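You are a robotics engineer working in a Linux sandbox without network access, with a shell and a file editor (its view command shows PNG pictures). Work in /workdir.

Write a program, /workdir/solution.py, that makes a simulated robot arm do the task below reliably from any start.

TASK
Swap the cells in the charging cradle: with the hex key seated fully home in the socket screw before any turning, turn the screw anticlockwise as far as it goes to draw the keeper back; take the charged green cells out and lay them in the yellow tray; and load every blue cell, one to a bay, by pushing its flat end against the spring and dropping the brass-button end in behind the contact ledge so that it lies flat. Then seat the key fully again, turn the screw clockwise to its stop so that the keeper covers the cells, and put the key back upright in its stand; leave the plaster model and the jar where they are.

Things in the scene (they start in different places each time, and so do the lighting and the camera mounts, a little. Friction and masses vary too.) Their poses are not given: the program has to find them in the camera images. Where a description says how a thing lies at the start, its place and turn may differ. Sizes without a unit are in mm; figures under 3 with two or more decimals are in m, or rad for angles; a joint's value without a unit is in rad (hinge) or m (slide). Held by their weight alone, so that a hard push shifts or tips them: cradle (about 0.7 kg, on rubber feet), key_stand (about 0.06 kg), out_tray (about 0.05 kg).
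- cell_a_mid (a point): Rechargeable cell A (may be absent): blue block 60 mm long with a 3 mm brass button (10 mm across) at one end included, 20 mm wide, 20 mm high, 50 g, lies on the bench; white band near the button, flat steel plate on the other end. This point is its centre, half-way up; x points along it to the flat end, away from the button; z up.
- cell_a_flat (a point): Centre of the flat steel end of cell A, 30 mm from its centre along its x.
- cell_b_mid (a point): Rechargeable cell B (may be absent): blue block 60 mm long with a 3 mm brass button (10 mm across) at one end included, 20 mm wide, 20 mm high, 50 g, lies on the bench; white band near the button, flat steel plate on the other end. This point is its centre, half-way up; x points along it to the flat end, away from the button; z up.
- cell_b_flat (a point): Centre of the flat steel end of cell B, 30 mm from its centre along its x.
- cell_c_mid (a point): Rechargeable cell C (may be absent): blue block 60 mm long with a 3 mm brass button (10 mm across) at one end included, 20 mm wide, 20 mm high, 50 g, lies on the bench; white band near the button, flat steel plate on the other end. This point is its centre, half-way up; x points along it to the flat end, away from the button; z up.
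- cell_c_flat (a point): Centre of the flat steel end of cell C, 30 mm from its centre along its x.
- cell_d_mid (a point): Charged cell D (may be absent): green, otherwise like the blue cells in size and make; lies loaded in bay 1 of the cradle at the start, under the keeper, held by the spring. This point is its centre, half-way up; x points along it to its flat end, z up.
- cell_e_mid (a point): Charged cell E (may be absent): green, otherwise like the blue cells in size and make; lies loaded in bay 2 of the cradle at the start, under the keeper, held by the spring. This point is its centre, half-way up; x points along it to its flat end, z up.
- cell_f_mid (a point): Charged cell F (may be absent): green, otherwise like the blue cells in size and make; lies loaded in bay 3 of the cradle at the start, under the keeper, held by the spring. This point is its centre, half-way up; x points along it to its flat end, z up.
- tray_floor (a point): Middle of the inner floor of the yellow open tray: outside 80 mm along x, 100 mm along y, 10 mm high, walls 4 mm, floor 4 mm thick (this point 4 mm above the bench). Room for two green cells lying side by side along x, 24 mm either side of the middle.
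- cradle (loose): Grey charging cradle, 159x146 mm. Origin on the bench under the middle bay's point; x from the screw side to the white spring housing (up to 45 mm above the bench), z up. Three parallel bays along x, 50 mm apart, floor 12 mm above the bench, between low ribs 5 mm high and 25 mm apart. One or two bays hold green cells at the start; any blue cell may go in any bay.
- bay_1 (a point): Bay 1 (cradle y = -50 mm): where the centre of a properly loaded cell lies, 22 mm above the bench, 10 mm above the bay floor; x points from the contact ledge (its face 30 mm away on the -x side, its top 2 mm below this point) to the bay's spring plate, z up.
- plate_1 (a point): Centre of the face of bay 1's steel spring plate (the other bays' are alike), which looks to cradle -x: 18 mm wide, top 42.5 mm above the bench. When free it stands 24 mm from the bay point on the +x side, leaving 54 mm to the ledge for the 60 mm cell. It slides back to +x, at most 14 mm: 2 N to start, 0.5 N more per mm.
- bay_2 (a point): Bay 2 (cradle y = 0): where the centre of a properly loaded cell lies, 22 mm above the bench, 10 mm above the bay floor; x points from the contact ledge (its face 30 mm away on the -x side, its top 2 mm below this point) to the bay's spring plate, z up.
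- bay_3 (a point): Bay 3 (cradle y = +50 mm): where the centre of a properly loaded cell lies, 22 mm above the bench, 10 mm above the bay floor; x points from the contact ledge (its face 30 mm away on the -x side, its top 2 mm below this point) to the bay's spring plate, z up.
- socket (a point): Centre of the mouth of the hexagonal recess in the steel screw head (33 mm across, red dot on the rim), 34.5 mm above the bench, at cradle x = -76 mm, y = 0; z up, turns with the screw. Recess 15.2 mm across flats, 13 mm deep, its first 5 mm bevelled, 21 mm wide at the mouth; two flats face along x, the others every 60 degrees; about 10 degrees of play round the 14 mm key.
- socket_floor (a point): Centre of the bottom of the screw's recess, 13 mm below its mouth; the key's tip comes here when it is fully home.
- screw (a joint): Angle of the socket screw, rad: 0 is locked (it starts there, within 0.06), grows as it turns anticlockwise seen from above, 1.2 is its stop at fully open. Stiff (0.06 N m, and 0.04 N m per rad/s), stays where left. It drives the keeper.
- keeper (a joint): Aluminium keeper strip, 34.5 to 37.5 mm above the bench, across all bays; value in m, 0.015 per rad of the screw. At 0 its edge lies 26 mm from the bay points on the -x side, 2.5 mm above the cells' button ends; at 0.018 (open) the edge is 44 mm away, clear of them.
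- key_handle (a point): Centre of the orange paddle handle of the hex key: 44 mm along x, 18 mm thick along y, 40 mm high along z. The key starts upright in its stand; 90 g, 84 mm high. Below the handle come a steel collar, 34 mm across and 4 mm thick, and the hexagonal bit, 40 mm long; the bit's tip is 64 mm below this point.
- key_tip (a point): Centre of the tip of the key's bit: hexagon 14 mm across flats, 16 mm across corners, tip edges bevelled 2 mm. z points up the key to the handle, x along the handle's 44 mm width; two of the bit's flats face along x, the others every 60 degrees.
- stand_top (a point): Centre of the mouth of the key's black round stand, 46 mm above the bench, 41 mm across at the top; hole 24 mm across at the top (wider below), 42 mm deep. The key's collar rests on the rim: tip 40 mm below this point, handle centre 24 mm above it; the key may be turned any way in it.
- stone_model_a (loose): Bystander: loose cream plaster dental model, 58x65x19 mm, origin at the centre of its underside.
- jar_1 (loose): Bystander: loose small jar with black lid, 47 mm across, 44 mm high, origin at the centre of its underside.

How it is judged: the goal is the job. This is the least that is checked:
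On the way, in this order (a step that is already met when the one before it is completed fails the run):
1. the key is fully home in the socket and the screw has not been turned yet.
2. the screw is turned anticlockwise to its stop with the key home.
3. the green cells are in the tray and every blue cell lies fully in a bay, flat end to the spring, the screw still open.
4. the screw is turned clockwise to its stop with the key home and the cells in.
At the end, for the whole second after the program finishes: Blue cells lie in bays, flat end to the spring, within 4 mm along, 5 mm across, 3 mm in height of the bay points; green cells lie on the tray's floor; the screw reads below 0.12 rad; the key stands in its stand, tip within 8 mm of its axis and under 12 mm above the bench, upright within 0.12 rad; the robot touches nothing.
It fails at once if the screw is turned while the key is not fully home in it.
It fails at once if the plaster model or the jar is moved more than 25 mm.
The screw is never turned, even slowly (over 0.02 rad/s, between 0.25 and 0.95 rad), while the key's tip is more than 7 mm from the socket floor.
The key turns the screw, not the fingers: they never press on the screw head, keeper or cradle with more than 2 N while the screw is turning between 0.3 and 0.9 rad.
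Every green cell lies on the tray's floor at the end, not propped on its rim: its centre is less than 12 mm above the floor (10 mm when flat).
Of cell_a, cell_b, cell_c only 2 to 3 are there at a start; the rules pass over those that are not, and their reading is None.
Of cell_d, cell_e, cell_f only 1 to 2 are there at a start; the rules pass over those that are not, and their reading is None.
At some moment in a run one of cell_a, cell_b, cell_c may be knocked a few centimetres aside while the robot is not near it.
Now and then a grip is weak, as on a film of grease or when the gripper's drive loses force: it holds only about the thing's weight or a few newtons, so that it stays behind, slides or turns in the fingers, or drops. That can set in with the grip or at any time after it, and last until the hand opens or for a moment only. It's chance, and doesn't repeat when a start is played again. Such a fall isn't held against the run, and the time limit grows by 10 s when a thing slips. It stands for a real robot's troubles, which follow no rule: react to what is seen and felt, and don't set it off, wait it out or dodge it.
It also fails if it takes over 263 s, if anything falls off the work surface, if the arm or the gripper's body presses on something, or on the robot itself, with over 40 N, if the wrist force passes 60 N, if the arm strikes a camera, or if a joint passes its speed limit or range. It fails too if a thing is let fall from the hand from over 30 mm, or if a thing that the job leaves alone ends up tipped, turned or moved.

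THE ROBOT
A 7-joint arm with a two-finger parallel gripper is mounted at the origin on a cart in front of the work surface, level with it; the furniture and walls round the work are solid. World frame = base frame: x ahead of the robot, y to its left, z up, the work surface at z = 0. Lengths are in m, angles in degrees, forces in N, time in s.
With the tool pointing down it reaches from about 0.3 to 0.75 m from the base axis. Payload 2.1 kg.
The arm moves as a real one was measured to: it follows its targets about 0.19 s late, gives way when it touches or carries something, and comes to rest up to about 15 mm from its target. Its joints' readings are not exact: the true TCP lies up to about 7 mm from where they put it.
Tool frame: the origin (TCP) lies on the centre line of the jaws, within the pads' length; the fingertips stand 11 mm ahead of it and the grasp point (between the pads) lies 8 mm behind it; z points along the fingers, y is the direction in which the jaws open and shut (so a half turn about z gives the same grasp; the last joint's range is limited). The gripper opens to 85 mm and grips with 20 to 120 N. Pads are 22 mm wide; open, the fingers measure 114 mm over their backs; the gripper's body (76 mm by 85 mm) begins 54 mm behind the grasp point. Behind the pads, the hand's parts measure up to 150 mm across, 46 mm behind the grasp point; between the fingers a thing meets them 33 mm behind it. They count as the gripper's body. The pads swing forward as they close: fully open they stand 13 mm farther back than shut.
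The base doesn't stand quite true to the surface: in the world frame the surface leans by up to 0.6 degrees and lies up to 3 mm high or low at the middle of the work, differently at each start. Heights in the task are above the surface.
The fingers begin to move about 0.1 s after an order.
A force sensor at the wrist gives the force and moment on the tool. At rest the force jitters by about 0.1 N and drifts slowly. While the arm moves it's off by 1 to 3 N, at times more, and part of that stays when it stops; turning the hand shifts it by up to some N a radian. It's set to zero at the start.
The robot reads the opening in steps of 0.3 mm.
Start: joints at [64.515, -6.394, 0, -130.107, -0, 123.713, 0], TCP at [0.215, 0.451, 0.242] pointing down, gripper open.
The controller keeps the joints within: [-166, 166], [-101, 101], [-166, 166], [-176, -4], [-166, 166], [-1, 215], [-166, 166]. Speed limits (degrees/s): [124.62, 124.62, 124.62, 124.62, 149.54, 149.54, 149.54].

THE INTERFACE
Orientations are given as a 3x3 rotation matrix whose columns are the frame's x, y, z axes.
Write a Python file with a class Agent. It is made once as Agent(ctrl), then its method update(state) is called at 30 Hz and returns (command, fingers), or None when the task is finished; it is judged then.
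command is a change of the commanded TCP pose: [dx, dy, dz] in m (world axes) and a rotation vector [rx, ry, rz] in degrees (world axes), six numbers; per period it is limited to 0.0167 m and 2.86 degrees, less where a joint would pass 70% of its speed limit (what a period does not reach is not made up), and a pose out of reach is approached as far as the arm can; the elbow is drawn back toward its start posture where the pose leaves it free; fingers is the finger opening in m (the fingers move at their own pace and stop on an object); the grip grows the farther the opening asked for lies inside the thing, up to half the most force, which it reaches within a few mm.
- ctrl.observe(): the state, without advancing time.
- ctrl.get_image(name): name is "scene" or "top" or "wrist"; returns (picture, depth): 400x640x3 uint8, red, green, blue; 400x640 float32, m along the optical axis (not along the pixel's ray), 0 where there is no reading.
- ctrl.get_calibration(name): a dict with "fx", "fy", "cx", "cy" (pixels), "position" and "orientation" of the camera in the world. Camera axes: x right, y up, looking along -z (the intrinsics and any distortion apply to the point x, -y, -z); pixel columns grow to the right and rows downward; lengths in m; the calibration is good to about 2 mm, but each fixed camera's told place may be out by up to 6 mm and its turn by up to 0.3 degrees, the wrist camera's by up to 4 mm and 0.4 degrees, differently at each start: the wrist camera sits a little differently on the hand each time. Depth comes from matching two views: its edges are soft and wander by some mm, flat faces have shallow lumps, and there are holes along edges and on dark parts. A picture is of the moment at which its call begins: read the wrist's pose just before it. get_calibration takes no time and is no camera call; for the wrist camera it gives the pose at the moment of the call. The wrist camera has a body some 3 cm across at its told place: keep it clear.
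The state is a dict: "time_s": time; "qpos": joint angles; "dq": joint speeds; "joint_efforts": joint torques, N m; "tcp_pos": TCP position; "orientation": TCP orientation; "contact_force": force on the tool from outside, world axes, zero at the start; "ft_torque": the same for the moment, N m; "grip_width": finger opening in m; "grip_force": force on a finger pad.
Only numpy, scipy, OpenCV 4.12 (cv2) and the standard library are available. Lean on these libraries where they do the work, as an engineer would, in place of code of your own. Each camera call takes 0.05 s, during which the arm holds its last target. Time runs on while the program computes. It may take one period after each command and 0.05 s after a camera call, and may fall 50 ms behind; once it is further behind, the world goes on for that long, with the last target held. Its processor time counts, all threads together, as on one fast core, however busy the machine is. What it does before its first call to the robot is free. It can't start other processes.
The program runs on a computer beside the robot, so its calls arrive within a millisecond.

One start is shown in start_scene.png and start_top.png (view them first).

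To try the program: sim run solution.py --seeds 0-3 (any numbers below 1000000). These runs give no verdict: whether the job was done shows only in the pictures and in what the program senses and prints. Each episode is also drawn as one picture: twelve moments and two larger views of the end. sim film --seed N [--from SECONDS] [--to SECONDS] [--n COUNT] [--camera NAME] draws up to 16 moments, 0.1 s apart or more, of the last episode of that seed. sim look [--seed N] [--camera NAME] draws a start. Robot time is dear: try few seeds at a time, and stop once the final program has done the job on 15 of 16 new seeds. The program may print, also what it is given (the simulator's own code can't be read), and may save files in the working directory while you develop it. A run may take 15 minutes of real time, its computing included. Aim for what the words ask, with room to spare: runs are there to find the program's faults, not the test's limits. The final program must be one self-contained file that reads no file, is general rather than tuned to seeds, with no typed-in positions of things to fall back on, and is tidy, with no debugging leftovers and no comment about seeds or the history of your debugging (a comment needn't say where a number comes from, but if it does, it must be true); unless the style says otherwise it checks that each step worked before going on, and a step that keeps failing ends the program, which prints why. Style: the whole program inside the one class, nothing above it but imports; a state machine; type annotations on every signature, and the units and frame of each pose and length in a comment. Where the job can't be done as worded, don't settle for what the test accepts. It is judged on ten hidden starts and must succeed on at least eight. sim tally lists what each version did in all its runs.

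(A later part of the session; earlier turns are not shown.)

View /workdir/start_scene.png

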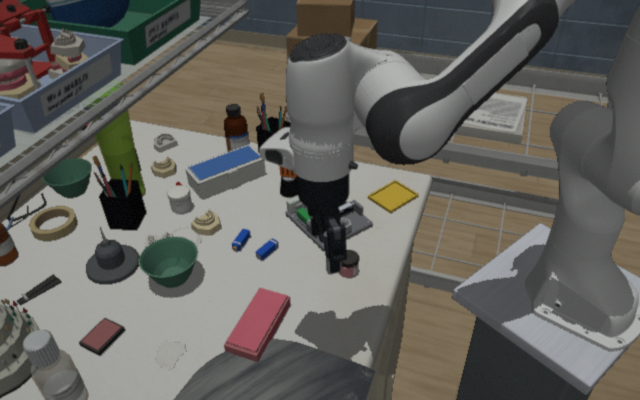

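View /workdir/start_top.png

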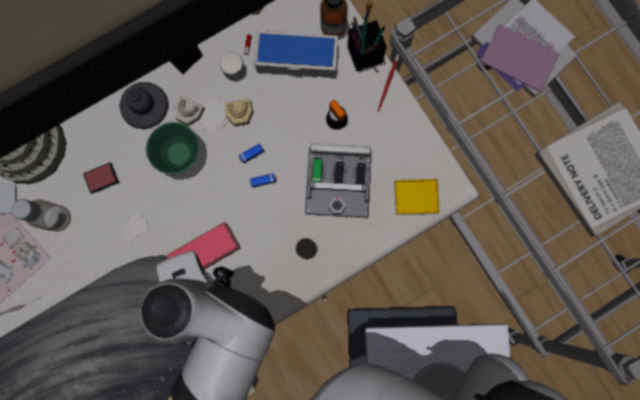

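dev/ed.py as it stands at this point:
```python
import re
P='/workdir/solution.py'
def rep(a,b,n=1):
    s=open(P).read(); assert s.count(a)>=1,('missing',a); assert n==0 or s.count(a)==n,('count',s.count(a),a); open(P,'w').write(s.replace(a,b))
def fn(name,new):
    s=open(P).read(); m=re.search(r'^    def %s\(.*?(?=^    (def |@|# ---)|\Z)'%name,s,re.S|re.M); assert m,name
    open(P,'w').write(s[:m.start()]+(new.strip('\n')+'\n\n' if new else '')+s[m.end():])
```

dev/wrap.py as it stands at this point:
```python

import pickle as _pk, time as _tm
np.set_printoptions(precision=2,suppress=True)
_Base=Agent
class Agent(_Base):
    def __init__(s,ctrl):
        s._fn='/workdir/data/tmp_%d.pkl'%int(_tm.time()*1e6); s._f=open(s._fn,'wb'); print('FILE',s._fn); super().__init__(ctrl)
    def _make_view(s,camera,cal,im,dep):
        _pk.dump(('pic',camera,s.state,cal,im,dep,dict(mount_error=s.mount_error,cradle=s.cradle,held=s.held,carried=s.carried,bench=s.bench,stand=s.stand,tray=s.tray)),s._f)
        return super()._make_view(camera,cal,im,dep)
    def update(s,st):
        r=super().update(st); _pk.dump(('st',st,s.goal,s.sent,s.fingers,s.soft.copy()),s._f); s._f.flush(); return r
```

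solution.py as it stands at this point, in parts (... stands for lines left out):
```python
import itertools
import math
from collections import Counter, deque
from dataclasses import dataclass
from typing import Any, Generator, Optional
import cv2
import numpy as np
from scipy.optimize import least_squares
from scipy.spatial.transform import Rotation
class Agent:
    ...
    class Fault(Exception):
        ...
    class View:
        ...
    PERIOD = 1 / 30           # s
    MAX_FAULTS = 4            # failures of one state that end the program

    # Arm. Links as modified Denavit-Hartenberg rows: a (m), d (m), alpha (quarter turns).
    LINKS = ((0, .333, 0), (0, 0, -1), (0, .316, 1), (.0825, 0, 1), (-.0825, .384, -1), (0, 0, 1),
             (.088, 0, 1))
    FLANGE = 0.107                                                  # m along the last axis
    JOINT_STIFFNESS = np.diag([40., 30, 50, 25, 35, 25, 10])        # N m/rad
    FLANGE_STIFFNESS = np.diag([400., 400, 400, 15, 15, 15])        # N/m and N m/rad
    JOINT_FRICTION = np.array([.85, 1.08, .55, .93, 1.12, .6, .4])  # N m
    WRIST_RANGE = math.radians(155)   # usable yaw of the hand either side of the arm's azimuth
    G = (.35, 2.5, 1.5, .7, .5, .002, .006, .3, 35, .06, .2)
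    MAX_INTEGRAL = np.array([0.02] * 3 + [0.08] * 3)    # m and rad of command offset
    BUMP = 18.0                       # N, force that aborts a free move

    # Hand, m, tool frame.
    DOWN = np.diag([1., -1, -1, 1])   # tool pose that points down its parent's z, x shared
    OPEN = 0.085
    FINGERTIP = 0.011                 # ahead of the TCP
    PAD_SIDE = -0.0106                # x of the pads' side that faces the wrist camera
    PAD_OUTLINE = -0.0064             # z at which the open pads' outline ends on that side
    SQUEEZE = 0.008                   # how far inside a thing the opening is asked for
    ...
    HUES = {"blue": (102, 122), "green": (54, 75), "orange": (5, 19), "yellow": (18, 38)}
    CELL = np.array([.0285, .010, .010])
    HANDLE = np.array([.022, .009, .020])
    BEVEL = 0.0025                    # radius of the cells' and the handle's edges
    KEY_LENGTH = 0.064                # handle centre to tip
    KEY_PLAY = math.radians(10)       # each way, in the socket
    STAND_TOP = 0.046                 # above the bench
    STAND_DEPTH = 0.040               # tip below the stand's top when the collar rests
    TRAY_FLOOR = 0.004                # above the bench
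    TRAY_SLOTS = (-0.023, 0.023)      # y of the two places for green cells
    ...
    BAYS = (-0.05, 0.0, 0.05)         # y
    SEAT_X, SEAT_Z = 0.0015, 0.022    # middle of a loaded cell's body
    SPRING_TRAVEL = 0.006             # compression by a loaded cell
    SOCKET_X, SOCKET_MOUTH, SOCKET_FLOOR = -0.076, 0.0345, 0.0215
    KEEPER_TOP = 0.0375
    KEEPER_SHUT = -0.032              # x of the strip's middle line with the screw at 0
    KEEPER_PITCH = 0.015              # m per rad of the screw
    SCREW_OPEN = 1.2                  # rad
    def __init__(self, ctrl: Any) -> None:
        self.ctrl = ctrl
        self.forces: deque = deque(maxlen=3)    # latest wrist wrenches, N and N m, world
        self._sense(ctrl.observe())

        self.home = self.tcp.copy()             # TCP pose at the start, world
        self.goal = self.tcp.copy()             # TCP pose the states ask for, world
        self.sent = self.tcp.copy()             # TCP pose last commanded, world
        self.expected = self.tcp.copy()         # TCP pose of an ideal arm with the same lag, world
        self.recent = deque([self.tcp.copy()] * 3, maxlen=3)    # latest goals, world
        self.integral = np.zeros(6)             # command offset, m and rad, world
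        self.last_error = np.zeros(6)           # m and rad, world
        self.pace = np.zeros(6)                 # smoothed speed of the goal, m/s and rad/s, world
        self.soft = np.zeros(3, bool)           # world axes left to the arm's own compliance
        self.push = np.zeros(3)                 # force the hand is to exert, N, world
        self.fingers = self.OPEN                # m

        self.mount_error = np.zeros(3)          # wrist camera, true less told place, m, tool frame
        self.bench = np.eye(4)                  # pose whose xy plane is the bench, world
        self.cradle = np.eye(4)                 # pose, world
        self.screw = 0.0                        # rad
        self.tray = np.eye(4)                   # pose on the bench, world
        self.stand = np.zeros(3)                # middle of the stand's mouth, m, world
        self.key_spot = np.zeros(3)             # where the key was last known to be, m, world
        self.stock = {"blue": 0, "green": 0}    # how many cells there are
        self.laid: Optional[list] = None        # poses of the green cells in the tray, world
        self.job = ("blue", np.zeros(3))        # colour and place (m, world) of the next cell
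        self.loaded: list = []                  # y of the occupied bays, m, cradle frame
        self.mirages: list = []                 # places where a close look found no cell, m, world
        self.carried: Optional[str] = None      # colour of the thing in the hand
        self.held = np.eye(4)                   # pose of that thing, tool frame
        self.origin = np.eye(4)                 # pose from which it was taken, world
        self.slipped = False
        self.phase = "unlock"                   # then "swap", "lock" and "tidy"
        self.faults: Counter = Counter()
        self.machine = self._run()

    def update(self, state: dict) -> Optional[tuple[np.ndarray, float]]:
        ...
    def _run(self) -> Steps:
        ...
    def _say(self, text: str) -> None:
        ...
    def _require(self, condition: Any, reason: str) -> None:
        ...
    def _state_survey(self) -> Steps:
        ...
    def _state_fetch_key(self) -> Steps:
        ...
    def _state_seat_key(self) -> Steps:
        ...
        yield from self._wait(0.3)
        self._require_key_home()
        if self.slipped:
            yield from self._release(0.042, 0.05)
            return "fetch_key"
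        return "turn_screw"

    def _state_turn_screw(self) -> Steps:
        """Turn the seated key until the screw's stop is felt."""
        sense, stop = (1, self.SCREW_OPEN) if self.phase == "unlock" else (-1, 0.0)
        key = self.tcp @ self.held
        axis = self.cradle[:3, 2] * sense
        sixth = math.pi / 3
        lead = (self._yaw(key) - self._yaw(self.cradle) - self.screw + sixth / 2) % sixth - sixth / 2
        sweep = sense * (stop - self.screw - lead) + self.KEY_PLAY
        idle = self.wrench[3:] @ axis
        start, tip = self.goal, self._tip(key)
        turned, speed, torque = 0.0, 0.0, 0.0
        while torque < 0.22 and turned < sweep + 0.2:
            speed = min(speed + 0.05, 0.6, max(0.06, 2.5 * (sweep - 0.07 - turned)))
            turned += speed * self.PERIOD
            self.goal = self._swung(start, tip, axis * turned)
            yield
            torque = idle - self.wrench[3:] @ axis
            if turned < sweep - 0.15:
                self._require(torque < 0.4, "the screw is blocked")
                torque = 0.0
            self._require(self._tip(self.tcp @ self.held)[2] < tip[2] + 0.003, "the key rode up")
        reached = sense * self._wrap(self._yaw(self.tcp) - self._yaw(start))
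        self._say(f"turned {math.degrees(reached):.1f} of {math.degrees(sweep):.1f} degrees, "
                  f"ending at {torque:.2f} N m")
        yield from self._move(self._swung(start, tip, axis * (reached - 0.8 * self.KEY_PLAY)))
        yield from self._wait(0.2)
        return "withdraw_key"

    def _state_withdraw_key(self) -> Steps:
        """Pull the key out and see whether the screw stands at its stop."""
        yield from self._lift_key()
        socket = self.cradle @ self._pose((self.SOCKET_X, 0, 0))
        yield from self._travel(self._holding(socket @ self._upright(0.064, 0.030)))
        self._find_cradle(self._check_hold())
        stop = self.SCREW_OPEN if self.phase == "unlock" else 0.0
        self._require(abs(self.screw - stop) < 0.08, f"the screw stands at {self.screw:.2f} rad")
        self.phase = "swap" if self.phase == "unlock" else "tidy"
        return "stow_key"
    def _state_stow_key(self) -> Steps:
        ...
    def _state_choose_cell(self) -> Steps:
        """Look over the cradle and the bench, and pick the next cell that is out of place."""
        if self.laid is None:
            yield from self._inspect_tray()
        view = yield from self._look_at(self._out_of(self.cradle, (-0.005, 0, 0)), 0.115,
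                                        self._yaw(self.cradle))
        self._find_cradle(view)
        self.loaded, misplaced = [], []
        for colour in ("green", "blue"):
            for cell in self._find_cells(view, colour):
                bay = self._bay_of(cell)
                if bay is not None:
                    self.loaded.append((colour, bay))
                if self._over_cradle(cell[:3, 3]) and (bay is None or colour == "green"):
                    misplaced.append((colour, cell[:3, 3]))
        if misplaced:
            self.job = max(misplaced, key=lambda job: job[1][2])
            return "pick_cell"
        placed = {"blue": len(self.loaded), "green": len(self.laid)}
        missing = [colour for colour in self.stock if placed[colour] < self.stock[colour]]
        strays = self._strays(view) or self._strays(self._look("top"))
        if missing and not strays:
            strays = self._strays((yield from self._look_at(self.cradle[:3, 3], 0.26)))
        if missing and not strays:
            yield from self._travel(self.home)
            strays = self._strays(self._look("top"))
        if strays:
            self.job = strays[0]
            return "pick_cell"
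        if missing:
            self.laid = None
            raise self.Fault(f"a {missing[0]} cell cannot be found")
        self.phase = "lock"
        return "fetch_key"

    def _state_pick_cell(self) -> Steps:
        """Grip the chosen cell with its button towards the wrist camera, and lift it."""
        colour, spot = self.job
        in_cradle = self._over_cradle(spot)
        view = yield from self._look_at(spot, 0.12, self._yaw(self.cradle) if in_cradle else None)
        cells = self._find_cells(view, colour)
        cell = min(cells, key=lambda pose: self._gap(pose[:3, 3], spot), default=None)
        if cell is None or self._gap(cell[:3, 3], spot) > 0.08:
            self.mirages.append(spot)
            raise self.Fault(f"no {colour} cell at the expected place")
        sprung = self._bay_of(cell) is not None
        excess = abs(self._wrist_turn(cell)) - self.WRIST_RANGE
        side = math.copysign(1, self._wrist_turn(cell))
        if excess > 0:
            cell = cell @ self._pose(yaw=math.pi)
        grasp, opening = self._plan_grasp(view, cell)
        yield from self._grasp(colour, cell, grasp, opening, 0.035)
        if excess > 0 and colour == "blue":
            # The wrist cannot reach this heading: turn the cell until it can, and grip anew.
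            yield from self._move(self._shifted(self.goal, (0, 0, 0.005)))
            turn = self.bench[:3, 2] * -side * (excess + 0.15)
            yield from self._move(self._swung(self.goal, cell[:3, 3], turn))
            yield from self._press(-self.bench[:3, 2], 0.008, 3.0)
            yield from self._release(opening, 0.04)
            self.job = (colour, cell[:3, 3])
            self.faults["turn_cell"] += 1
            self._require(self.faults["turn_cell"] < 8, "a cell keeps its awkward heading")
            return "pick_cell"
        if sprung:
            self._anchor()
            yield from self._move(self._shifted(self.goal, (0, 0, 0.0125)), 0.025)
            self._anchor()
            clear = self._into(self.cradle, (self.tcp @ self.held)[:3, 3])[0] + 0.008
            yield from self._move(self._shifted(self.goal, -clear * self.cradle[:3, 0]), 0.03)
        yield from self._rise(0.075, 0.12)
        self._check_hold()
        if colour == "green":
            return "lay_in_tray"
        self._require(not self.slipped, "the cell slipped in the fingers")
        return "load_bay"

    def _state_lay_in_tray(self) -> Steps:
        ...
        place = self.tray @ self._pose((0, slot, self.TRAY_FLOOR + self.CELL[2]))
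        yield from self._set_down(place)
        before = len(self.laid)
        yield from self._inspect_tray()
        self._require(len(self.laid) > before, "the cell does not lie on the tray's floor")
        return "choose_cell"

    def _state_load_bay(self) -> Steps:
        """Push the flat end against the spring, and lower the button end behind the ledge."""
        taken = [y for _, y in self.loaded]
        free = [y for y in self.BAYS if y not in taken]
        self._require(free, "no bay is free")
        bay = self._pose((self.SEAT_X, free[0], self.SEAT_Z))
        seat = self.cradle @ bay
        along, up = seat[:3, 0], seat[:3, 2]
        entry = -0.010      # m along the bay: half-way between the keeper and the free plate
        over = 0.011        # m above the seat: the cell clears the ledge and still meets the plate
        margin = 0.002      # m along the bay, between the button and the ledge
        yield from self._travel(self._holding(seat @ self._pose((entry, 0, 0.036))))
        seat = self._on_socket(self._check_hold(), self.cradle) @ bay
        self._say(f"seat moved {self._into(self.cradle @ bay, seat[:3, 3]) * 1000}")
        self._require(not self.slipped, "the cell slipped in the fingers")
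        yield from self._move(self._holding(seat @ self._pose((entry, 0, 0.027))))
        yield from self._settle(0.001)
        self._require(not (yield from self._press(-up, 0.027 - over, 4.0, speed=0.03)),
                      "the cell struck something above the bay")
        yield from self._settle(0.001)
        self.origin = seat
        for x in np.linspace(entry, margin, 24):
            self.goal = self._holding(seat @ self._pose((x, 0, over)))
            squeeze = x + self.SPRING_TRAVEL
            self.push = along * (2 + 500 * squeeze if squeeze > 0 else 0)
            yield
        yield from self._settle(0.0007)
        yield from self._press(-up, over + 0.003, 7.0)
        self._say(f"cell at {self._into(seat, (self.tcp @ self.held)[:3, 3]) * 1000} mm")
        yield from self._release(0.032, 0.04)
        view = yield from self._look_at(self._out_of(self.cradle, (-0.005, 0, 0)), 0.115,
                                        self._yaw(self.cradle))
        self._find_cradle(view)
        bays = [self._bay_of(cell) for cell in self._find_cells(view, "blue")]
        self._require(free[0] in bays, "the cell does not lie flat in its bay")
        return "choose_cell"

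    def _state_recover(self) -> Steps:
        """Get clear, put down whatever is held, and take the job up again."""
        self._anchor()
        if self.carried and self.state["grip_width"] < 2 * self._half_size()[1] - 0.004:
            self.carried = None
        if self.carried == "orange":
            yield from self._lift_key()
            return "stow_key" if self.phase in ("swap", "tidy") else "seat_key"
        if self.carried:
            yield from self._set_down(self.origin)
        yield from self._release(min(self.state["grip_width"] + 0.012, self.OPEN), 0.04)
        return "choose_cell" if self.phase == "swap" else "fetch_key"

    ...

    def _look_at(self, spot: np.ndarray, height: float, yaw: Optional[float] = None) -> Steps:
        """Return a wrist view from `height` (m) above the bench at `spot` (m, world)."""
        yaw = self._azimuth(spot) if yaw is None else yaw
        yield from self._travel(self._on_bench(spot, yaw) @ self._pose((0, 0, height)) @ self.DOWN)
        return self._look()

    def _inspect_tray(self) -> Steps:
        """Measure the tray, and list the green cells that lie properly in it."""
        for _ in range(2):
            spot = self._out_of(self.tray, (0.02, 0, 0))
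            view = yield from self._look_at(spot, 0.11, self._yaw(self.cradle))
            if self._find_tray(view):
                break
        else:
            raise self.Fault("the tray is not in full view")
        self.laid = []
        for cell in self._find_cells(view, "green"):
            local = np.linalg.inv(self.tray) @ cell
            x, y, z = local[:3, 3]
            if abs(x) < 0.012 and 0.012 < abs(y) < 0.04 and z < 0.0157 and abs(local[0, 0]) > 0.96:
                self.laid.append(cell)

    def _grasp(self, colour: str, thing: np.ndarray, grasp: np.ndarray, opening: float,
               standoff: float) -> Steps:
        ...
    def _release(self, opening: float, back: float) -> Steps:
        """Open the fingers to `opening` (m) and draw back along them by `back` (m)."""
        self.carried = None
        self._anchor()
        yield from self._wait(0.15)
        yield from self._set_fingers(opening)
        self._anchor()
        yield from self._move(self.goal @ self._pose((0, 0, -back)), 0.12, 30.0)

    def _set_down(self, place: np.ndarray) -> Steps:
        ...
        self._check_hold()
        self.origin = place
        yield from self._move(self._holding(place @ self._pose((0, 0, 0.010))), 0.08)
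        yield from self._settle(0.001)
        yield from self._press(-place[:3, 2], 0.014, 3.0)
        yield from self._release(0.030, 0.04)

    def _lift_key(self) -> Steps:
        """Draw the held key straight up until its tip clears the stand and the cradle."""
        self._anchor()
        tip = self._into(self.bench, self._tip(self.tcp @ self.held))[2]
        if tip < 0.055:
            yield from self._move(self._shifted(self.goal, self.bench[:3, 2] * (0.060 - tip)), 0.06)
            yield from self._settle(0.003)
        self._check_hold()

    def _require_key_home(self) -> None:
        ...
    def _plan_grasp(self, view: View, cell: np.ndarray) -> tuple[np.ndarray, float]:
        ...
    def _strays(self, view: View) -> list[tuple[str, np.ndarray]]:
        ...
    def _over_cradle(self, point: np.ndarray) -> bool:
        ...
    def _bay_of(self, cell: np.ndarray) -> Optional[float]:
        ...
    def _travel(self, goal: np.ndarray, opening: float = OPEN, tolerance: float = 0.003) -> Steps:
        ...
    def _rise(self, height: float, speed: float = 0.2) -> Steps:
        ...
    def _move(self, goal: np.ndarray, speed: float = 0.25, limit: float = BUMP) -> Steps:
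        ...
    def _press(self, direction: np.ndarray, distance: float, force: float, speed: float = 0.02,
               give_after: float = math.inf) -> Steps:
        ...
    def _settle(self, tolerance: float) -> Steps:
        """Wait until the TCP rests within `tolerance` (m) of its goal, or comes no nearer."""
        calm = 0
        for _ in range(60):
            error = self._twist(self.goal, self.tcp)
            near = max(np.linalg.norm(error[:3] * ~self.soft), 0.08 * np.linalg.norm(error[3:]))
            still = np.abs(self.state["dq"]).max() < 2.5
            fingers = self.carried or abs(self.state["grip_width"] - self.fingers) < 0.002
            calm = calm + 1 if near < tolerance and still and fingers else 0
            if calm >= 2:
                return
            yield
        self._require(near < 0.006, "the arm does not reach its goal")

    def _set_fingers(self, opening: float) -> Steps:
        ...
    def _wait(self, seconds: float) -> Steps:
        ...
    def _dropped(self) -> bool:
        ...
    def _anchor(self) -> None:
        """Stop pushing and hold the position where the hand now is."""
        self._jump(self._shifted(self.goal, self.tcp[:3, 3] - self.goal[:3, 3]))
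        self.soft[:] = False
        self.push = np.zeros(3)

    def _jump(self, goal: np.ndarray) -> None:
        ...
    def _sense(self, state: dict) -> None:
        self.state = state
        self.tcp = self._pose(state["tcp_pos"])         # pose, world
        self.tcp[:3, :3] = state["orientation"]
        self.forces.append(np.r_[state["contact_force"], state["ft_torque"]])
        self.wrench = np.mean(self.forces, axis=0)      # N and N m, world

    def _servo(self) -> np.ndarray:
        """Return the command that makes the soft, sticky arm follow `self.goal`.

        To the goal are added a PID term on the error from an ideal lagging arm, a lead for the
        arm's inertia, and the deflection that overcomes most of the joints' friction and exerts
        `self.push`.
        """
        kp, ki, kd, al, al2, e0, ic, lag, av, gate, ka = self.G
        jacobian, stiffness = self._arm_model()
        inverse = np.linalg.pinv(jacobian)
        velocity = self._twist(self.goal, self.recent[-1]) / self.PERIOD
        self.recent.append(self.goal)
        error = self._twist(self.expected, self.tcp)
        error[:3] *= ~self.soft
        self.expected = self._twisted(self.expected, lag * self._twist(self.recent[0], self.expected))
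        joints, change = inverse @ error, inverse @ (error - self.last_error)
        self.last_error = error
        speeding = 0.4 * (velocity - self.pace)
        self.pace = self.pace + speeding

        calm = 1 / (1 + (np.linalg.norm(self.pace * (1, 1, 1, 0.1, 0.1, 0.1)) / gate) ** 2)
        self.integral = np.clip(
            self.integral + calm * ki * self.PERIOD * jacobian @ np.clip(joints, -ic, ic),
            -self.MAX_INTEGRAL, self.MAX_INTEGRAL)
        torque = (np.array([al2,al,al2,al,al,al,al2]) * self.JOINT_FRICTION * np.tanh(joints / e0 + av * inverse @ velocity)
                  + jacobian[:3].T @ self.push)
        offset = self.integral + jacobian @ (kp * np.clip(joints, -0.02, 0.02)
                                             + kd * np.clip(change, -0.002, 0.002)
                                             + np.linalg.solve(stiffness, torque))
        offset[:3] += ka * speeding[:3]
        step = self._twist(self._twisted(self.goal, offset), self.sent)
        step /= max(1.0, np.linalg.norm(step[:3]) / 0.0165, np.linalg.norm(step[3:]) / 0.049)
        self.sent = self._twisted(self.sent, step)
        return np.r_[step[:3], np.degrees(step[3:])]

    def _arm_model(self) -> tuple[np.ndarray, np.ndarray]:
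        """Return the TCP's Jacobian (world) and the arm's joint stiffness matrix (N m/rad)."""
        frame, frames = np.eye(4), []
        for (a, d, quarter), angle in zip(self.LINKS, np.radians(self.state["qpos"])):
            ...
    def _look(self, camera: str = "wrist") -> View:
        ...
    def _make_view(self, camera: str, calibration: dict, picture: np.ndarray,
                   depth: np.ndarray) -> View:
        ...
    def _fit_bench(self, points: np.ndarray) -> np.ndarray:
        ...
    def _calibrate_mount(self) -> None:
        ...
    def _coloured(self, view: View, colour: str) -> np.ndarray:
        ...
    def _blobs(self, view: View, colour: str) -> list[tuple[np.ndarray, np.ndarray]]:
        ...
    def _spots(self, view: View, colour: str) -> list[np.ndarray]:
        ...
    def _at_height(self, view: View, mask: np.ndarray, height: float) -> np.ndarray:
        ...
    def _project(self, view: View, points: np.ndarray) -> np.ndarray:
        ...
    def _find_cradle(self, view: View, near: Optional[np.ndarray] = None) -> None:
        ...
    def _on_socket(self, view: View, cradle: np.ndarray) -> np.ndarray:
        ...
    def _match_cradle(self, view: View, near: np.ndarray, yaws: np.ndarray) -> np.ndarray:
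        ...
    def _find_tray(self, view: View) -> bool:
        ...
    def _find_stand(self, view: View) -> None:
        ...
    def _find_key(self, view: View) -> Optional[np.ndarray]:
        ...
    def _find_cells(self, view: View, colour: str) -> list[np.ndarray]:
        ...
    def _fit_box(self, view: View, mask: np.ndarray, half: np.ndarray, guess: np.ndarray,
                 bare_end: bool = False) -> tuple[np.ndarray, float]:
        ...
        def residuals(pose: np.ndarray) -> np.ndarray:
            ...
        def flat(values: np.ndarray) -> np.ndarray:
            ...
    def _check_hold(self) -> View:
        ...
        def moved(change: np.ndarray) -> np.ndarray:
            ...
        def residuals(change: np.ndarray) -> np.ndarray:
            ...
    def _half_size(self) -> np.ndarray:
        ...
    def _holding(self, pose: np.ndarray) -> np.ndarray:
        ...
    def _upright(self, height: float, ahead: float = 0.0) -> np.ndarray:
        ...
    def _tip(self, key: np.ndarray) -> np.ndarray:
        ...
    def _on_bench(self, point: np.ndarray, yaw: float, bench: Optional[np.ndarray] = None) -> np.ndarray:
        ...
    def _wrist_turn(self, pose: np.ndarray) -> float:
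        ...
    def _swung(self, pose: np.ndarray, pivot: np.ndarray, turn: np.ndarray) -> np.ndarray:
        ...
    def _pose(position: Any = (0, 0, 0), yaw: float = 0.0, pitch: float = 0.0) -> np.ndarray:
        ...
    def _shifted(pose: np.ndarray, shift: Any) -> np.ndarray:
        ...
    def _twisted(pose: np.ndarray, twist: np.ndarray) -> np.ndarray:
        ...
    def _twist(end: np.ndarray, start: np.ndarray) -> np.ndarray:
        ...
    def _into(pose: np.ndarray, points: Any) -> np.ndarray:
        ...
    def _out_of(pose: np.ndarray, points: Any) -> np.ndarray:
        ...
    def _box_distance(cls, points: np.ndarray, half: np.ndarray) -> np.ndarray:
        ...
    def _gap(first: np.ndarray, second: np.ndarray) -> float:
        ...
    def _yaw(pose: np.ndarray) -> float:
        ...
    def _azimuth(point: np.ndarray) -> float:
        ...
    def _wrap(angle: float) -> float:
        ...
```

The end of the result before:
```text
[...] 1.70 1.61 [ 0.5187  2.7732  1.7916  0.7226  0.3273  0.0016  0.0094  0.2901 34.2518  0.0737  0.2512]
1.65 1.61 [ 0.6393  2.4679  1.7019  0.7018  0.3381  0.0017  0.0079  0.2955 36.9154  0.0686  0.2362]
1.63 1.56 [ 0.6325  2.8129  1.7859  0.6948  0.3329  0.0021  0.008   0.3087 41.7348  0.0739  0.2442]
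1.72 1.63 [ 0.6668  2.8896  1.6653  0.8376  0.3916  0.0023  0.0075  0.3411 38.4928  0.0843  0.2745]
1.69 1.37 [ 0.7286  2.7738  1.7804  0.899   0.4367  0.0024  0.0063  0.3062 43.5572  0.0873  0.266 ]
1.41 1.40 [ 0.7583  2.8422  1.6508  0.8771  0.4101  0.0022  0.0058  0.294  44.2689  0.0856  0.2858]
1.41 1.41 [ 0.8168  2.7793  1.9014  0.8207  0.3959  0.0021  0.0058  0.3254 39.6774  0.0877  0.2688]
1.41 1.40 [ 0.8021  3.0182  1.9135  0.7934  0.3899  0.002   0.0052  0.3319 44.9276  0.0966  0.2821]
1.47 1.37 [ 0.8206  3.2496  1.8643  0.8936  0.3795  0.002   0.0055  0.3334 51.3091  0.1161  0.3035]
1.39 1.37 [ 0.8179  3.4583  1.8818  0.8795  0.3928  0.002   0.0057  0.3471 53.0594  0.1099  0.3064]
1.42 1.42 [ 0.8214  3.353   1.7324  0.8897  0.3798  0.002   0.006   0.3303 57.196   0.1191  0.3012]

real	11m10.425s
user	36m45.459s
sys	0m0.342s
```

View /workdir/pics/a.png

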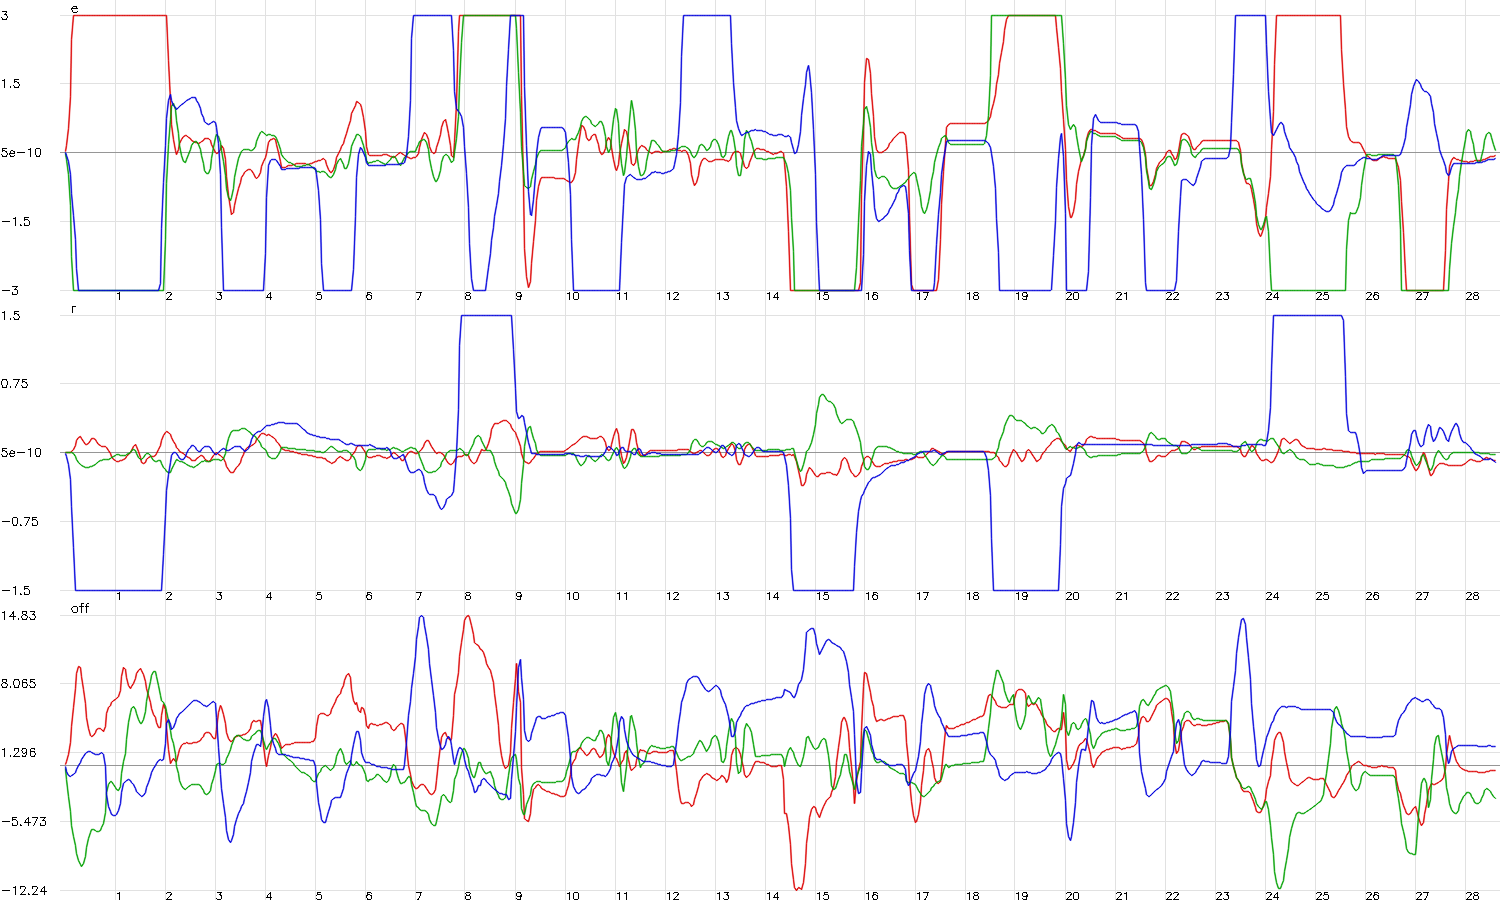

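```bash
cd /workdir/dev; cat > e4.py <<'E'
from ed import *
fn('_servo','''
    def _servo(self) -> np.ndarray:
        """Return the command that makes the soft, sticky arm follow `self.goal`.

        To the goal are added a PID term on the error from an ideal lagging arm, a lead for the
        arm's inertia, and the deflection that overcomes most of the joints' friction and exerts
        `self.push`.
        """
        jacobian, stiffness = self._arm_model()
        inverse = np.linalg.pinv(jacobian)
        velocity = self._twist(self.goal, self.recent[-1]) / self.PERIOD
        self.recent.append(self.goal)
        error = self._twist(self.expected, self.tcp)
        error[:3] *= ~self.soft
        self.expected = self._twisted(self.expected, 0.32 * self._twist(self.recent[0], self.expected))
        joints, change = inverse @ error, inverse @ (error - self.last_error)     # rad
        self.last_error = error
        speeding = 0.4 * (velocity - self.pace)
        self.pace = self.pace + speeding

        calm = 1 / (1 + (np.linalg.norm(self.pace * (1, 1, 1, 0.1, 0.1, 0.1)) / 0.1) ** 2)
        growth = 3.0 * calm * self.PERIOD * jacobian @ np.clip(joints, -0.006, 0.006)
        self.integral = np.clip(self.integral + growth, -self.MAX_INTEGRAL, self.MAX_INTEGRAL)
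        torque = (self.FRICTION_AID * np.tanh(joints / 0.002 + 45 * inverse @ velocity)
                  + jacobian[:3].T @ self.push)
        offset = self.integral + jacobian @ (0.7 * np.clip(joints, -0.02, 0.02)
                                             + 1.8 * np.clip(change, -0.002, 0.002)
                                             + np.linalg.solve(stiffness, torque))
        offset[:3] += 0.28 * speeding[:3]
        step = self._twist(self._twisted(self.goal, offset), self.sent)
        step /= max(1.0, np.linalg.norm(step[:3]) / 0.0165, np.linalg.norm(step[3:]) / 0.049)
        self.sent = self._twisted(self.sent, step)
        return np.r_[step[:3], np.degrees(step[3:])]
''')
rep('''    G = (.35, 2.5, 1.5, .7, .5, .002, .006, .3, 35, .06, .2)
''','')
rep('''    JOINT_FRICTION = np.array([.85, 1.08, .55, .93, 1.12, .6, .4])  # N m''','''    FRICTION_AID = np.array([.32, .92, .21, .79, .95, .51, .15])    # N m, below each joint's friction
    MOMENT_ARM = 0.27                 # m behind the TCP, the point the wrist's moment refers to''')
rep('''        self.last_error = np.zeros(6)           # m''','''        self.unloaded = np.zeros(6)             # that offset when the hand last rested in free air
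        self.last_error = np.zeros(6)           # m''')
rep('''            if calm >= 2:
                return
            yield
        self._require(near < 0.006, "the arm does not reach its goal")
''','''            if calm >= 2:
                break
            yield
        self._require(near < 0.006, "the arm does not reach its goal")
        self.unloaded = self.integral
''')
rep('for _ in range(60):\n            error','for _ in range(45):\n            error')
rep('max(np.linalg.norm(error[:3] * ~self.soft), 0.08 * np.linalg.norm(error[3:]))','max(np.linalg.norm(error[:3] * (1, 1, 0.6)), 0.08 * np.linalg.norm(error[3:]))')
rep('''        self.soft[:] = False
        self.push = np.zeros(3)
''','''        self.soft[:] = False
        self.push = np.zeros(3)
        self.integral = self.unloaded
''')
fn('_state_turn_screw','''
    def _state_turn_screw(self) -> Steps:
        """Turn the seated key until the screw's stop is felt."""
        sense, stop = (1, self.SCREW_OPEN) if self.phase == "unlock" else (-1, 0.0)
        key, axis = self.tcp @ self.held, self.cradle[:3, 2] * sense
        lead = math.remainder(self._yaw(key) - self._yaw(self.cradle) - self.screw, math.pi / 3)
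        sweep = sense * (stop - self.screw - lead) + self.KEY_PLAY      # rad, to the expected stop
        start, tip = self.goal, self._tip(key)
        give = np.zeros(3)          # m, world: how far the hand has yielded to side forces
        running: list = []          # N m, the torque on the last stretch before the stop
        turned = speed = rise = 0.0
        while rise < 0.06 and turned < sweep + 0.35:
            speed = min(speed + 0.06, 0.7, max(0.2, 3 * (sweep - 0.15 - turned)))
            turned += speed * self.PERIOD
            side = np.cross(self.cradle[:3, 2], self.wrench[3:]) / (self.MOMENT_ARM + self.KEY_LENGTH)
            give -= 0.004 * self.PERIOD * side
            self.goal = self._shifted(self._swung(start, tip, axis * turned), give)
            yield
            torque = -self.wrench[3:] @ axis
            self._require(torque < 0.45, "the screw is blocked")
            self._require(self._tip(self.tcp @ self.held)[2] < tip[2] + 0.003, "the key rode up")
            if sweep - 0.2 < turned < sweep:
                running.append(torque)
            elif running:
                rise = torque - np.median(running)
        reached = sense * self._wrap(self._yaw(self.tcp) - self._yaw(start))
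        self._say(f"turned {math.degrees(reached):.1f} of {math.degrees(sweep):.1f} degrees, "
                  f"ending at {np.median(running):.3f} + {rise:.3f} N m give {give * 1000}")
        back = min(reached, sweep + 0.1) - self.KEY_PLAY - 0.05
        yield from self._move(self._shifted(self._swung(start, tip, axis * back), give))
        yield from self._wait(0.2)
        return "withdraw_key"
''')
rep('''            self._anchor()
            yield from self._move(self._shifted(self.goal, (0, 0, 0.0125)), 0.025)
            self._anchor()
            clear = self._into(self.cradle, (self.tcp @ self.held)[:3, 3])[0] + 0.008
            yield from self._move(self._shifted(self.goal, -clear * self.cradle[:3, 0]), 0.03)
''','''            yield from self._unhook(cell)
''')
rep('''    def _lift_key(self)''','''    def _unhook(self, cell: np.ndarray) -> Steps:
        """Tilt the button end of the gripped cell at `cell` over the ledge and let the spring out."""
        edge = self._out_of(cell, self.CELL * (1, 0, 1))
        tilted = self._swung(self.goal, edge, 0.21 * cell[:3, 1])
        yield from self._move(self._shifted(tilted, -0.002 * cell[:3, 0]), 0.012)
        yield from self._move(self._shifted(tilted, -0.008 * cell[:3, 0]), 0.02)
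        yield from self._wait(0.2)

    def _spring_force(self, x: float) -> float:
        """Return the spring's force (N) on a cell that lies `x` (m) along the bay from its seat."""
        squeeze = max(0.0, x + self.SPRING_TRAVEL)
        return min(2.0, 1000 * squeeze) + 500 * squeeze

    def _lift_key(self)''')
fn('_state_load_bay','''
    def _state_load_bay(self) -> Steps:
        """Push the flat end against the spring, and lower the button end behind the ledge."""
        taken = [y for _, y in self.loaded]
        free = [y for y in self.BAYS if y not in taken]
        self._require(free, "no bay is free")
        bay = self._pose((self.SEAT_X, min(free, key=abs), self.SEAT_Z))
        # Offsets from the seat, m: x along the bay, z up. The way in lies between keeper and plate.
        entry = -0.009
        yield from self._travel(self._holding(self.cradle @ bay @ self._pose((entry, 0, 0.036))))
        seat = self._on_socket(self._check_hold(), self.cradle) @ bay
        along, up = seat[:3, 0], seat[:3, 2]
        self._require(not self.slipped, "the cell slipped in the fingers")
        yield from self._move(self._holding(seat @ self._pose((entry, 0, 0.023))), 0.03, 5.0)
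        yield from self._settle(0.001)

        # Sliding down the plate while pushing it adds weight, so that the cradle stays put.
        # A button that lands on the ledge is pressed down and pushed on until it drops.
        self.origin, idle = None, self.wrench[2]
        times, xs, zs = (0, 0.25, 1.55, 2.0, 4.0), (entry, -0.006, 0.0015, 0.0015, 0.0115), (
            0.023, 0.022, 0.006, 0, 0)
        for time in np.arange(0, times[-1], self.PERIOD):
            x, z = np.interp(time, times, xs), np.interp(time, times, zs)
            self.goal = self._holding(seat @ self._pose((x, 0, z)))
            spring, weight = self._spring_force(min(x, 0.002)), np.interp(time, (1.8, 2.4), (0, 7))
            self.push = (0.85 * spring + 0.3 * weight) * along - (0.3 * spring + weight) * up
            self.soft[2] = time > 1.8
            yield
            if self._into(seat, (self.tcp @ self.held)[:3, 3])[2] < 0.0012:
                break
            self._require(self.wrench[2] - idle < 25, "the cell is jammed")
        self._say(f"cell at {self._into(seat, (self.tcp @ self.held)[:3, 3]) * 1000} mm after {time:.2f}")
        yield from self._wait(0.15)
        self._say(f"cell at {self._into(seat, (self.tcp @ self.held)[:3, 3]) * 1000} mm")
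        yield from self._release(0.032, 0.04)
        view = yield from self._look_over_cradle()
        bays = [self._bay_of(cell) for cell in self._find_cells(view, "blue")]
        self._require(bay[1, 3] in bays, "the cell does not lie flat in its bay")
        return "choose_cell"
''')
rep('''        view = yield from self._look_at(self._out_of(self.cradle, (-0.005, 0, 0)), 0.115,
                                        self._yaw(self.cradle))
        self._find_cradle(view)
''','''        view = yield from self._look_over_cradle()
''')
rep('''    def _inspect_tray(self)''','''    def _look_over_cradle(self) -> Steps:
        """Measure the cradle anew, and return the wrist view of its bays."""
        view = yield from self._look_at(self.cradle[:3, 3], 0.105, self._yaw(self.cradle))
        self._find_cradle(view)
        return view

    def _inspect_tray(self)''')
rep('''        if self.carried:
            yield from self._set_down(self.origin)''','''        if self.carried and self.origin is not None:
            yield from self._set_down(self.origin)''')
rep('''        self.origin = np.eye(4)                 # pose from which it was taken, world''','''        self.origin: Optional[np.ndarray] = None    # pose at which it can be put down, world''')
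rep('''        yield from self._wait(0.15)
        yield from self._set_fingers(opening)
''','''        yield from self._wait(0.25)
        yield from self._set_fingers(opening)
''')
E
python3 e4.py
cat > wrap.py <<'E'

import pickle as _pk, time as _tm, os as _os
np.set_printoptions(precision=2,suppress=True)
_Base=Agent
class Agent(_Base):
    def __init__(s,ctrl):
        s._d='/workdir/data/tmp_%d'%int(_tm.time()*1e6); _os.mkdir(s._d); s._f=open(s._d+'/log','wb'); s._n=0; s._w=False; print('FILE',s._d); super().__init__(ctrl)
    def _make_view(s,camera,cal,im,dep):
        s._n+=1
        with open(s._d+'/p%03d'%s._n,'wb') as f: _pk.dump((camera,s.state,cal,im,dep,dict(mount_error=s.mount_error,cradle=s.cradle,held=s.held,carried=s.carried,bench=s.bench,stand=s.stand,tray=s.tray)),f)
        return super()._make_view(camera,cal,im,dep)
    def update(s,st):
        r=super().update(st); _pk.dump((st,s.goal,s.sent,s.fingers,s.soft.copy()),s._f); s._f.flush()
        w=bool(s.carried) and st['grip_force']<40 and st['grip_width']<.021 and s.fingers<.015
        if w!=s._w: s._say('WEAK %s %.1f w %.1f'%(w,st['grip_force'],st['grip_width']*1e3)); s._w=w
        return r
E
cat > go.sh <<'E'
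cd /workdir; cat solution.py dev/wrap.py $2 > dev/run.py; sim run dev/run.py --seeds $1 > out.txt 2>&1
awk '/^seed [0-9]+:/{s=$2; sub(":","",s)} /FILE/{print "rm -rf data/r_" s "; mv",$2,"data/r_" s}' out.txt | sh
E
cat >> util.py <<'E'
def load(seed,pics=True):
    f=open(f'/workdir/data/r_{seed}/log','rb'); S=[]
    try:
        while 1: S.append(pickle.load(f))
    except Exception: pass
    return S,[pickle.load(open(x,'rb')) for x in sorted(glob.glob(f'/workdir/data/r_{seed}/p*'))] if pics else None
E
df -h /workdir | tail -1; time sh go.sh 0-1; cat ../out.txt
```

```text
/dev/vda        252G  2.7G   79G   4% /
seed 0: ran (24.89 s, 0.07 s of it while the program computed)
  peaks (forces smoothed over 0.04 s; joint_speed as a share of its limit): {'wrist_N': 14.24, 'joint_speed': 0.47}
  printed:
    FILE /workdir/data/tmp_1799226022790413
       0.0 s  survey
       3.9 s  cradle [501.37 190.49   4.19] -12.00 screw [0.01 0.06]
       3.9 s  fetch_key
       8.5 s  WEAK True 1.0 w 18.7
       8.5 s  WEAK False 58.8 w 17.4
      10.0 s  hold [-1.4  -0.23  0.32] n 291 grip 59
      10.0 s  seat_key
      11.9 s  hold [ 0.12  0.11 -0.54] n 291 grip 59
      11.9 s  cradle [500.46 191.21   4.79] -11.90 screw [0.04 0.03]
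      13.9 s  hold [-0.1  -0.04 -0.04] n 294 grip 59
      15.3 s  hold [0.12 0.05 0.29] n 294 grip 60
      15.3 s  tip [0.33 0.84 0.35] mm
      15.3 s  turn_screw
      18.5 s  turned 76.5 of 76.6 degrees, ending at 0.071 + 0.064 N m give [70.84 49.68  0.97]
      19.2 s  withdraw_key
      20.4 s  hold [-0.19 -0.05 -0.59] n 293 grip 59
      22.1 s  hold [ 0.15 -0.02 -0.47] n 295 grip 59
      22.1 s  withdraw_key failed: no keeper in view
      22.1 s  recover
      22.1 s  hold [-0.04  0.01 -0.06] n 296 grip 59
      22.1 s  seat_key
      22.4 s  hold [ 0.06 -0.01  0.26] n 296 grip 59
      22.4 s  seat_key failed: no keeper in view
      22.4 s  recover
      22.5 s  hold [-0.05  0.03 -0.43] n 294 grip 59
      22.5 s  seat_key
      22.8 s  hold [-0.05 -0.   -0.19] n 295 grip 59
      22.8 s  seat_key failed: no keeper in view
      22.8 s  recover
      22.9 s  hold [ 0.08 -0.03  0.16] n 294 grip 59
      22.9 s  seat_key
      23.2 s  hold [-0.12  0.13 -0.25] n 295 grip 59
      23.2 s  seat_key failed: no keeper in view
      23.2 s  recover
      23.2 s  hold [ 0.06 -0.07  0.28] n 296 grip 59
      23.2 s  seat_key
      23.5 s  hold [ 0.08  0.   -0.44] n 295 grip 59
      23.5 s  seat_key failed: no keeper in view
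      23.5 s  giving up: seat_key failed 4 times, last: no keeper in view
seed 1: ran (25.06 s, 0.11 s of it while the program computed)
  peaks (forces smoothed over 0.04 s; joint_speed as a share of its limit): {'wrist_N': 16.55, 'joint_speed': 0.47}
  printed:
    FILE /workdir/data/tmp_1799226022999452
       0.0 s  survey
       2.8 s  cradle [511.41 307.41   1.24] 9.43 screw [0.01 0.06]
       2.8 s  fetch_key
       7.9 s  WEAK True 0.0 w 18.7
       7.9 s  WEAK False 58.4 w 17.4
       9.4 s  hold [-1.4  -0.37 -0.53] n 295 grip 59
       9.4 s  seat_key
      11.2 s  hold [-0.12  0.05 -0.24] n 298 grip 58
      11.2 s  cradle [510.35 308.78   2.03] 9.87 screw [0.02 0.02]
      12.4 s  hold [-0.12  0.01 -0.36] n 300 grip 58
      13.8 s  hold [ 0.11  0.02 -0.25] n 299 grip 59
      13.8 s  tip [-0.05  0.18  0.38] mm
      13.8 s  turn_screw
      18.3 s  turned 92.8 of 77.8 degrees, ending at 0.088 + 0.064 N m give [142.39  25.17   1.22]
      19.2 s  withdraw_key
      20.3 s  hold [ 0.14 -0.07 -0.61] n 297 grip 59
      22.1 s  hold [ 0.03  0.06 -0.44] n 298 grip 59
      22.1 s  withdraw_key failed: no keeper in view
      22.1 s  recover
      22.2 s  hold [-0.01  0.02 -0.43] n 298 grip 59
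      22.2 s  seat_key
      22.5 s  hold [-0.12 -0.05 -0.09] n 299 grip 59
      22.5 s  seat_key failed: no keeper in view
      22.5 s  recover
      22.6 s  hold [-0.03 -0.05 -0.24] n 298 grip 59
      22.6 s  seat_key
      22.9 s  hold [0.06 0.04 0.02] n 297 grip 59
      22.9 s  seat_key failed: no keeper in view
      22.9 s  recover
      23.0 s  hold [ 0.04  0.01 -0.74] n 298 grip 59
      23.0 s  seat_key
      23.3 s  hold [-0.03  0.03 -0.43] n 298 grip 59
      23.3 s  seat_key failed: no keeper in view
      23.3 s  recover
      23.4 s  hold [-0.    0.01 -0.31] n 299 grip 59
      23.4 s  seat_key
      23.7 s  hold [ 0.01  0.05 -0.58] n 298 grip 59
      23.7 s  seat_key failed: no keeper in view
      23.7 s  giving up: seat_key failed 4 times, last: no keeper in view
seed 0 drawn, picture: /workdir/pics/film_26_0.png
seed 1 drawn, picture: /workdir/pics/film_26_1.png
2 run

real	1m34.201s
user	0m0.069s
sys	0m0.017s
```

```bash
cd /workdir/dev; cat > e5.py <<'E'
from ed import *
rep("give -= 0.004 * self.PERIOD * side","give = np.clip(give + 0.004 * self.PERIOD * side, -0.012, 0.012)")
E
python3 e5.py; sed -i "s/and s.fingers<.015/and s.fingers<.015 and abs(st['grip_width']-getattr(s,'_gw',0))<.001; s._gw=st['grip_width']/" wrap.py;  time sh go.sh 0-1; grep -v ' hold ' ../out.txt
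```

```text
seed 0: ran (133.85 s, 0.12 s of it while the program computed)
  peaks (forces smoothed over 0.04 s; joint_speed as a share of its limit): {'wrist_N': 13.32, 'joint_speed': 0.51}
  printed:
    FILE /workdir/data/tmp_1799226132857155
       0.0 s  survey
       3.9 s  cradle [501.37 190.49   4.19] -12.00 screw [0.01 0.06]
       3.9 s  fetch_key
       8.7 s  WEAK True 31.7 w 17.7
      10.0 s  seat_key
      11.9 s  cradle [500.6  191.47   4.79] -11.87 screw [0.05 0.03]
      15.8 s  tip [0.36 1.1  0.31] mm
      15.8 s  turn_screw
      20.1 s  turned 89.3 of 76.7 degrees, ending at 0.072 + 0.063 N m give [-10.31  -3.86  -0.15]
      21.0 s  withdraw_key
      23.9 s  cradle [500.47 191.42   4.73] -11.74 screw [1.2  1.16]
      23.9 s  stow_key
      25.9 s  stand moved [251.76  45.73] area 1201
      29.6 s  WEAK False 18.3 w 17.7
      31.9 s  choose_cell
      35.9 s  cradle [500.63 191.62   4.09] -11.58 screw [1.19 1.18]
      35.9 s  pick_cell
      39.8 s  WEAK True 24.8 w 19.3
      41.1 s  the held thing has moved in the fingers
      41.1 s  lay_in_tray
      45.1 s  WEAK False 19.5 w 19.6
      47.4 s  choose_cell
      48.9 s  cradle [499.72 191.79   4.04] -11.72 screw [1.18 1.17]
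      48.9 s  pick_cell
      57.9 s  the held thing has moved in the fingers
      57.9 s  pick_cell failed: the cell slipped in the fingers
      57.9 s  recover
      62.8 s  choose_cell
      67.4 s  cradle [499.48 191.36   4.15] -11.82 screw [1.17 1.16]
      67.4 s  pick_cell
      76.5 s  the held thing has moved in the fingers
      76.5 s  pick_cell failed: the cell slipped in the fingers
      76.5 s  recover
      81.4 s  choose_cell
      86.1 s  cradle [499.92 191.83   4.19] -11.50 screw [1.19 1.17]
      86.1 s  pick_cell
      95.2 s  the held thing has moved in the fingers
      95.2 s  pick_cell failed: the cell slipped in the fingers
      95.2 s  recover
     100.1 s  choose_cell
     104.8 s  cradle [499.84 191.61   4.17] -11.67 screw [1.19 1.16]
     104.8 s  pick_cell
     112.7 s  load_bay
     121.0 s  cell at [ 1.84 -0.02  0.56] mm after 2.07
     121.2 s  cell at [1.95 0.02 0.35] mm
     123.2 s  cradle [500.24 191.37   4.07] -11.81 screw [1.16 1.16]
     123.2 s  choose_cell
     123.5 s  cradle [500.36 191.79   4.14] -11.51 screw [1.16 1.14]
     123.6 s  pick_cell
     132.5 s  the held thing has moved in the fingers
     132.5 s  pick_cell failed: the cell slipped in the fingers
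     132.5 s  giving up: pick_cell failed 4 times, last: the cell slipped in the fingers
seed 1: ran (45.0 s, 0.07 s of it while the program computed)
  peaks (forces smoothed over 0.04 s; joint_speed as a share of its limit): {'wrist_N': 7.76, 'joint_speed': 0.44}
  printed:
    FILE /workdir/data/tmp_1799226132596587
       0.0 s  survey
       2.8 s  cradle [511.41 307.41   1.24] 9.43 screw [0.01 0.06]
       2.8 s  fetch_key
       9.4 s  seat_key
      11.2 s  cradle [510.24 308.99   2.03] 10.25 screw [0.01 0.02]
      13.6 s  tip [0.18 0.6  0.39] mm
      13.6 s  turn_screw
      14.6 s  WEAK True 31.8 w 17.7
      14.8 s  WEAK False 60.0 w 17.4
      17.7 s  turned 87.4 of 77.8 degrees, ending at 0.070 + 0.061 N m give [-4.51 -4.49 -0.04]
      18.5 s  withdraw_key
      21.4 s  cradle [510.08 308.22   2.06] 9.52 screw [1.19 1.15]
      21.4 s  stow_key
      23.2 s  stand moved [239.02 -52.36] area 1229
      28.9 s  choose_cell
      33.1 s  cradle [510.04 308.37   1.27] 9.59 screw [1.2  1.17]
      33.1 s  pick_cell
      34.0 s  pick_cell failed: no green cell at the expected place
      34.0 s  recover
      35.4 s  choose_cell
      36.3 s  cradle [510.21 308.61   1.38] 9.86 screw [1.21 1.19]
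      36.3 s  pick_cell
      37.2 s  pick_cell failed: no green cell at the expected place
      37.2 s  recover
      38.6 s  choose_cell
      39.5 s  cradle [510.05 308.66   1.38] 9.70 screw [1.2  1.17]
      39.5 s  pick_cell
      40.5 s  pick_cell failed: no green cell at the expected place
      40.5 s  recover
      41.8 s  choose_cell
      42.7 s  cradle [509.92 308.9    1.39] 9.80 screw [1.18 1.16]
      42.7 s  pick_cell
      43.6 s  pick_cell failed: no green cell at the expected place
      43.6 s  giving up: pick_cell failed 4 times, last: no green cell at the expected place
seed 0 drawn, picture: /workdir/pics/film_28_0.png
seed 1 drawn, picture: /workdir/pics/film_28_1.png
2 run

real	5m30.708s
user	0m0.077s
sys	0m0.020s
```

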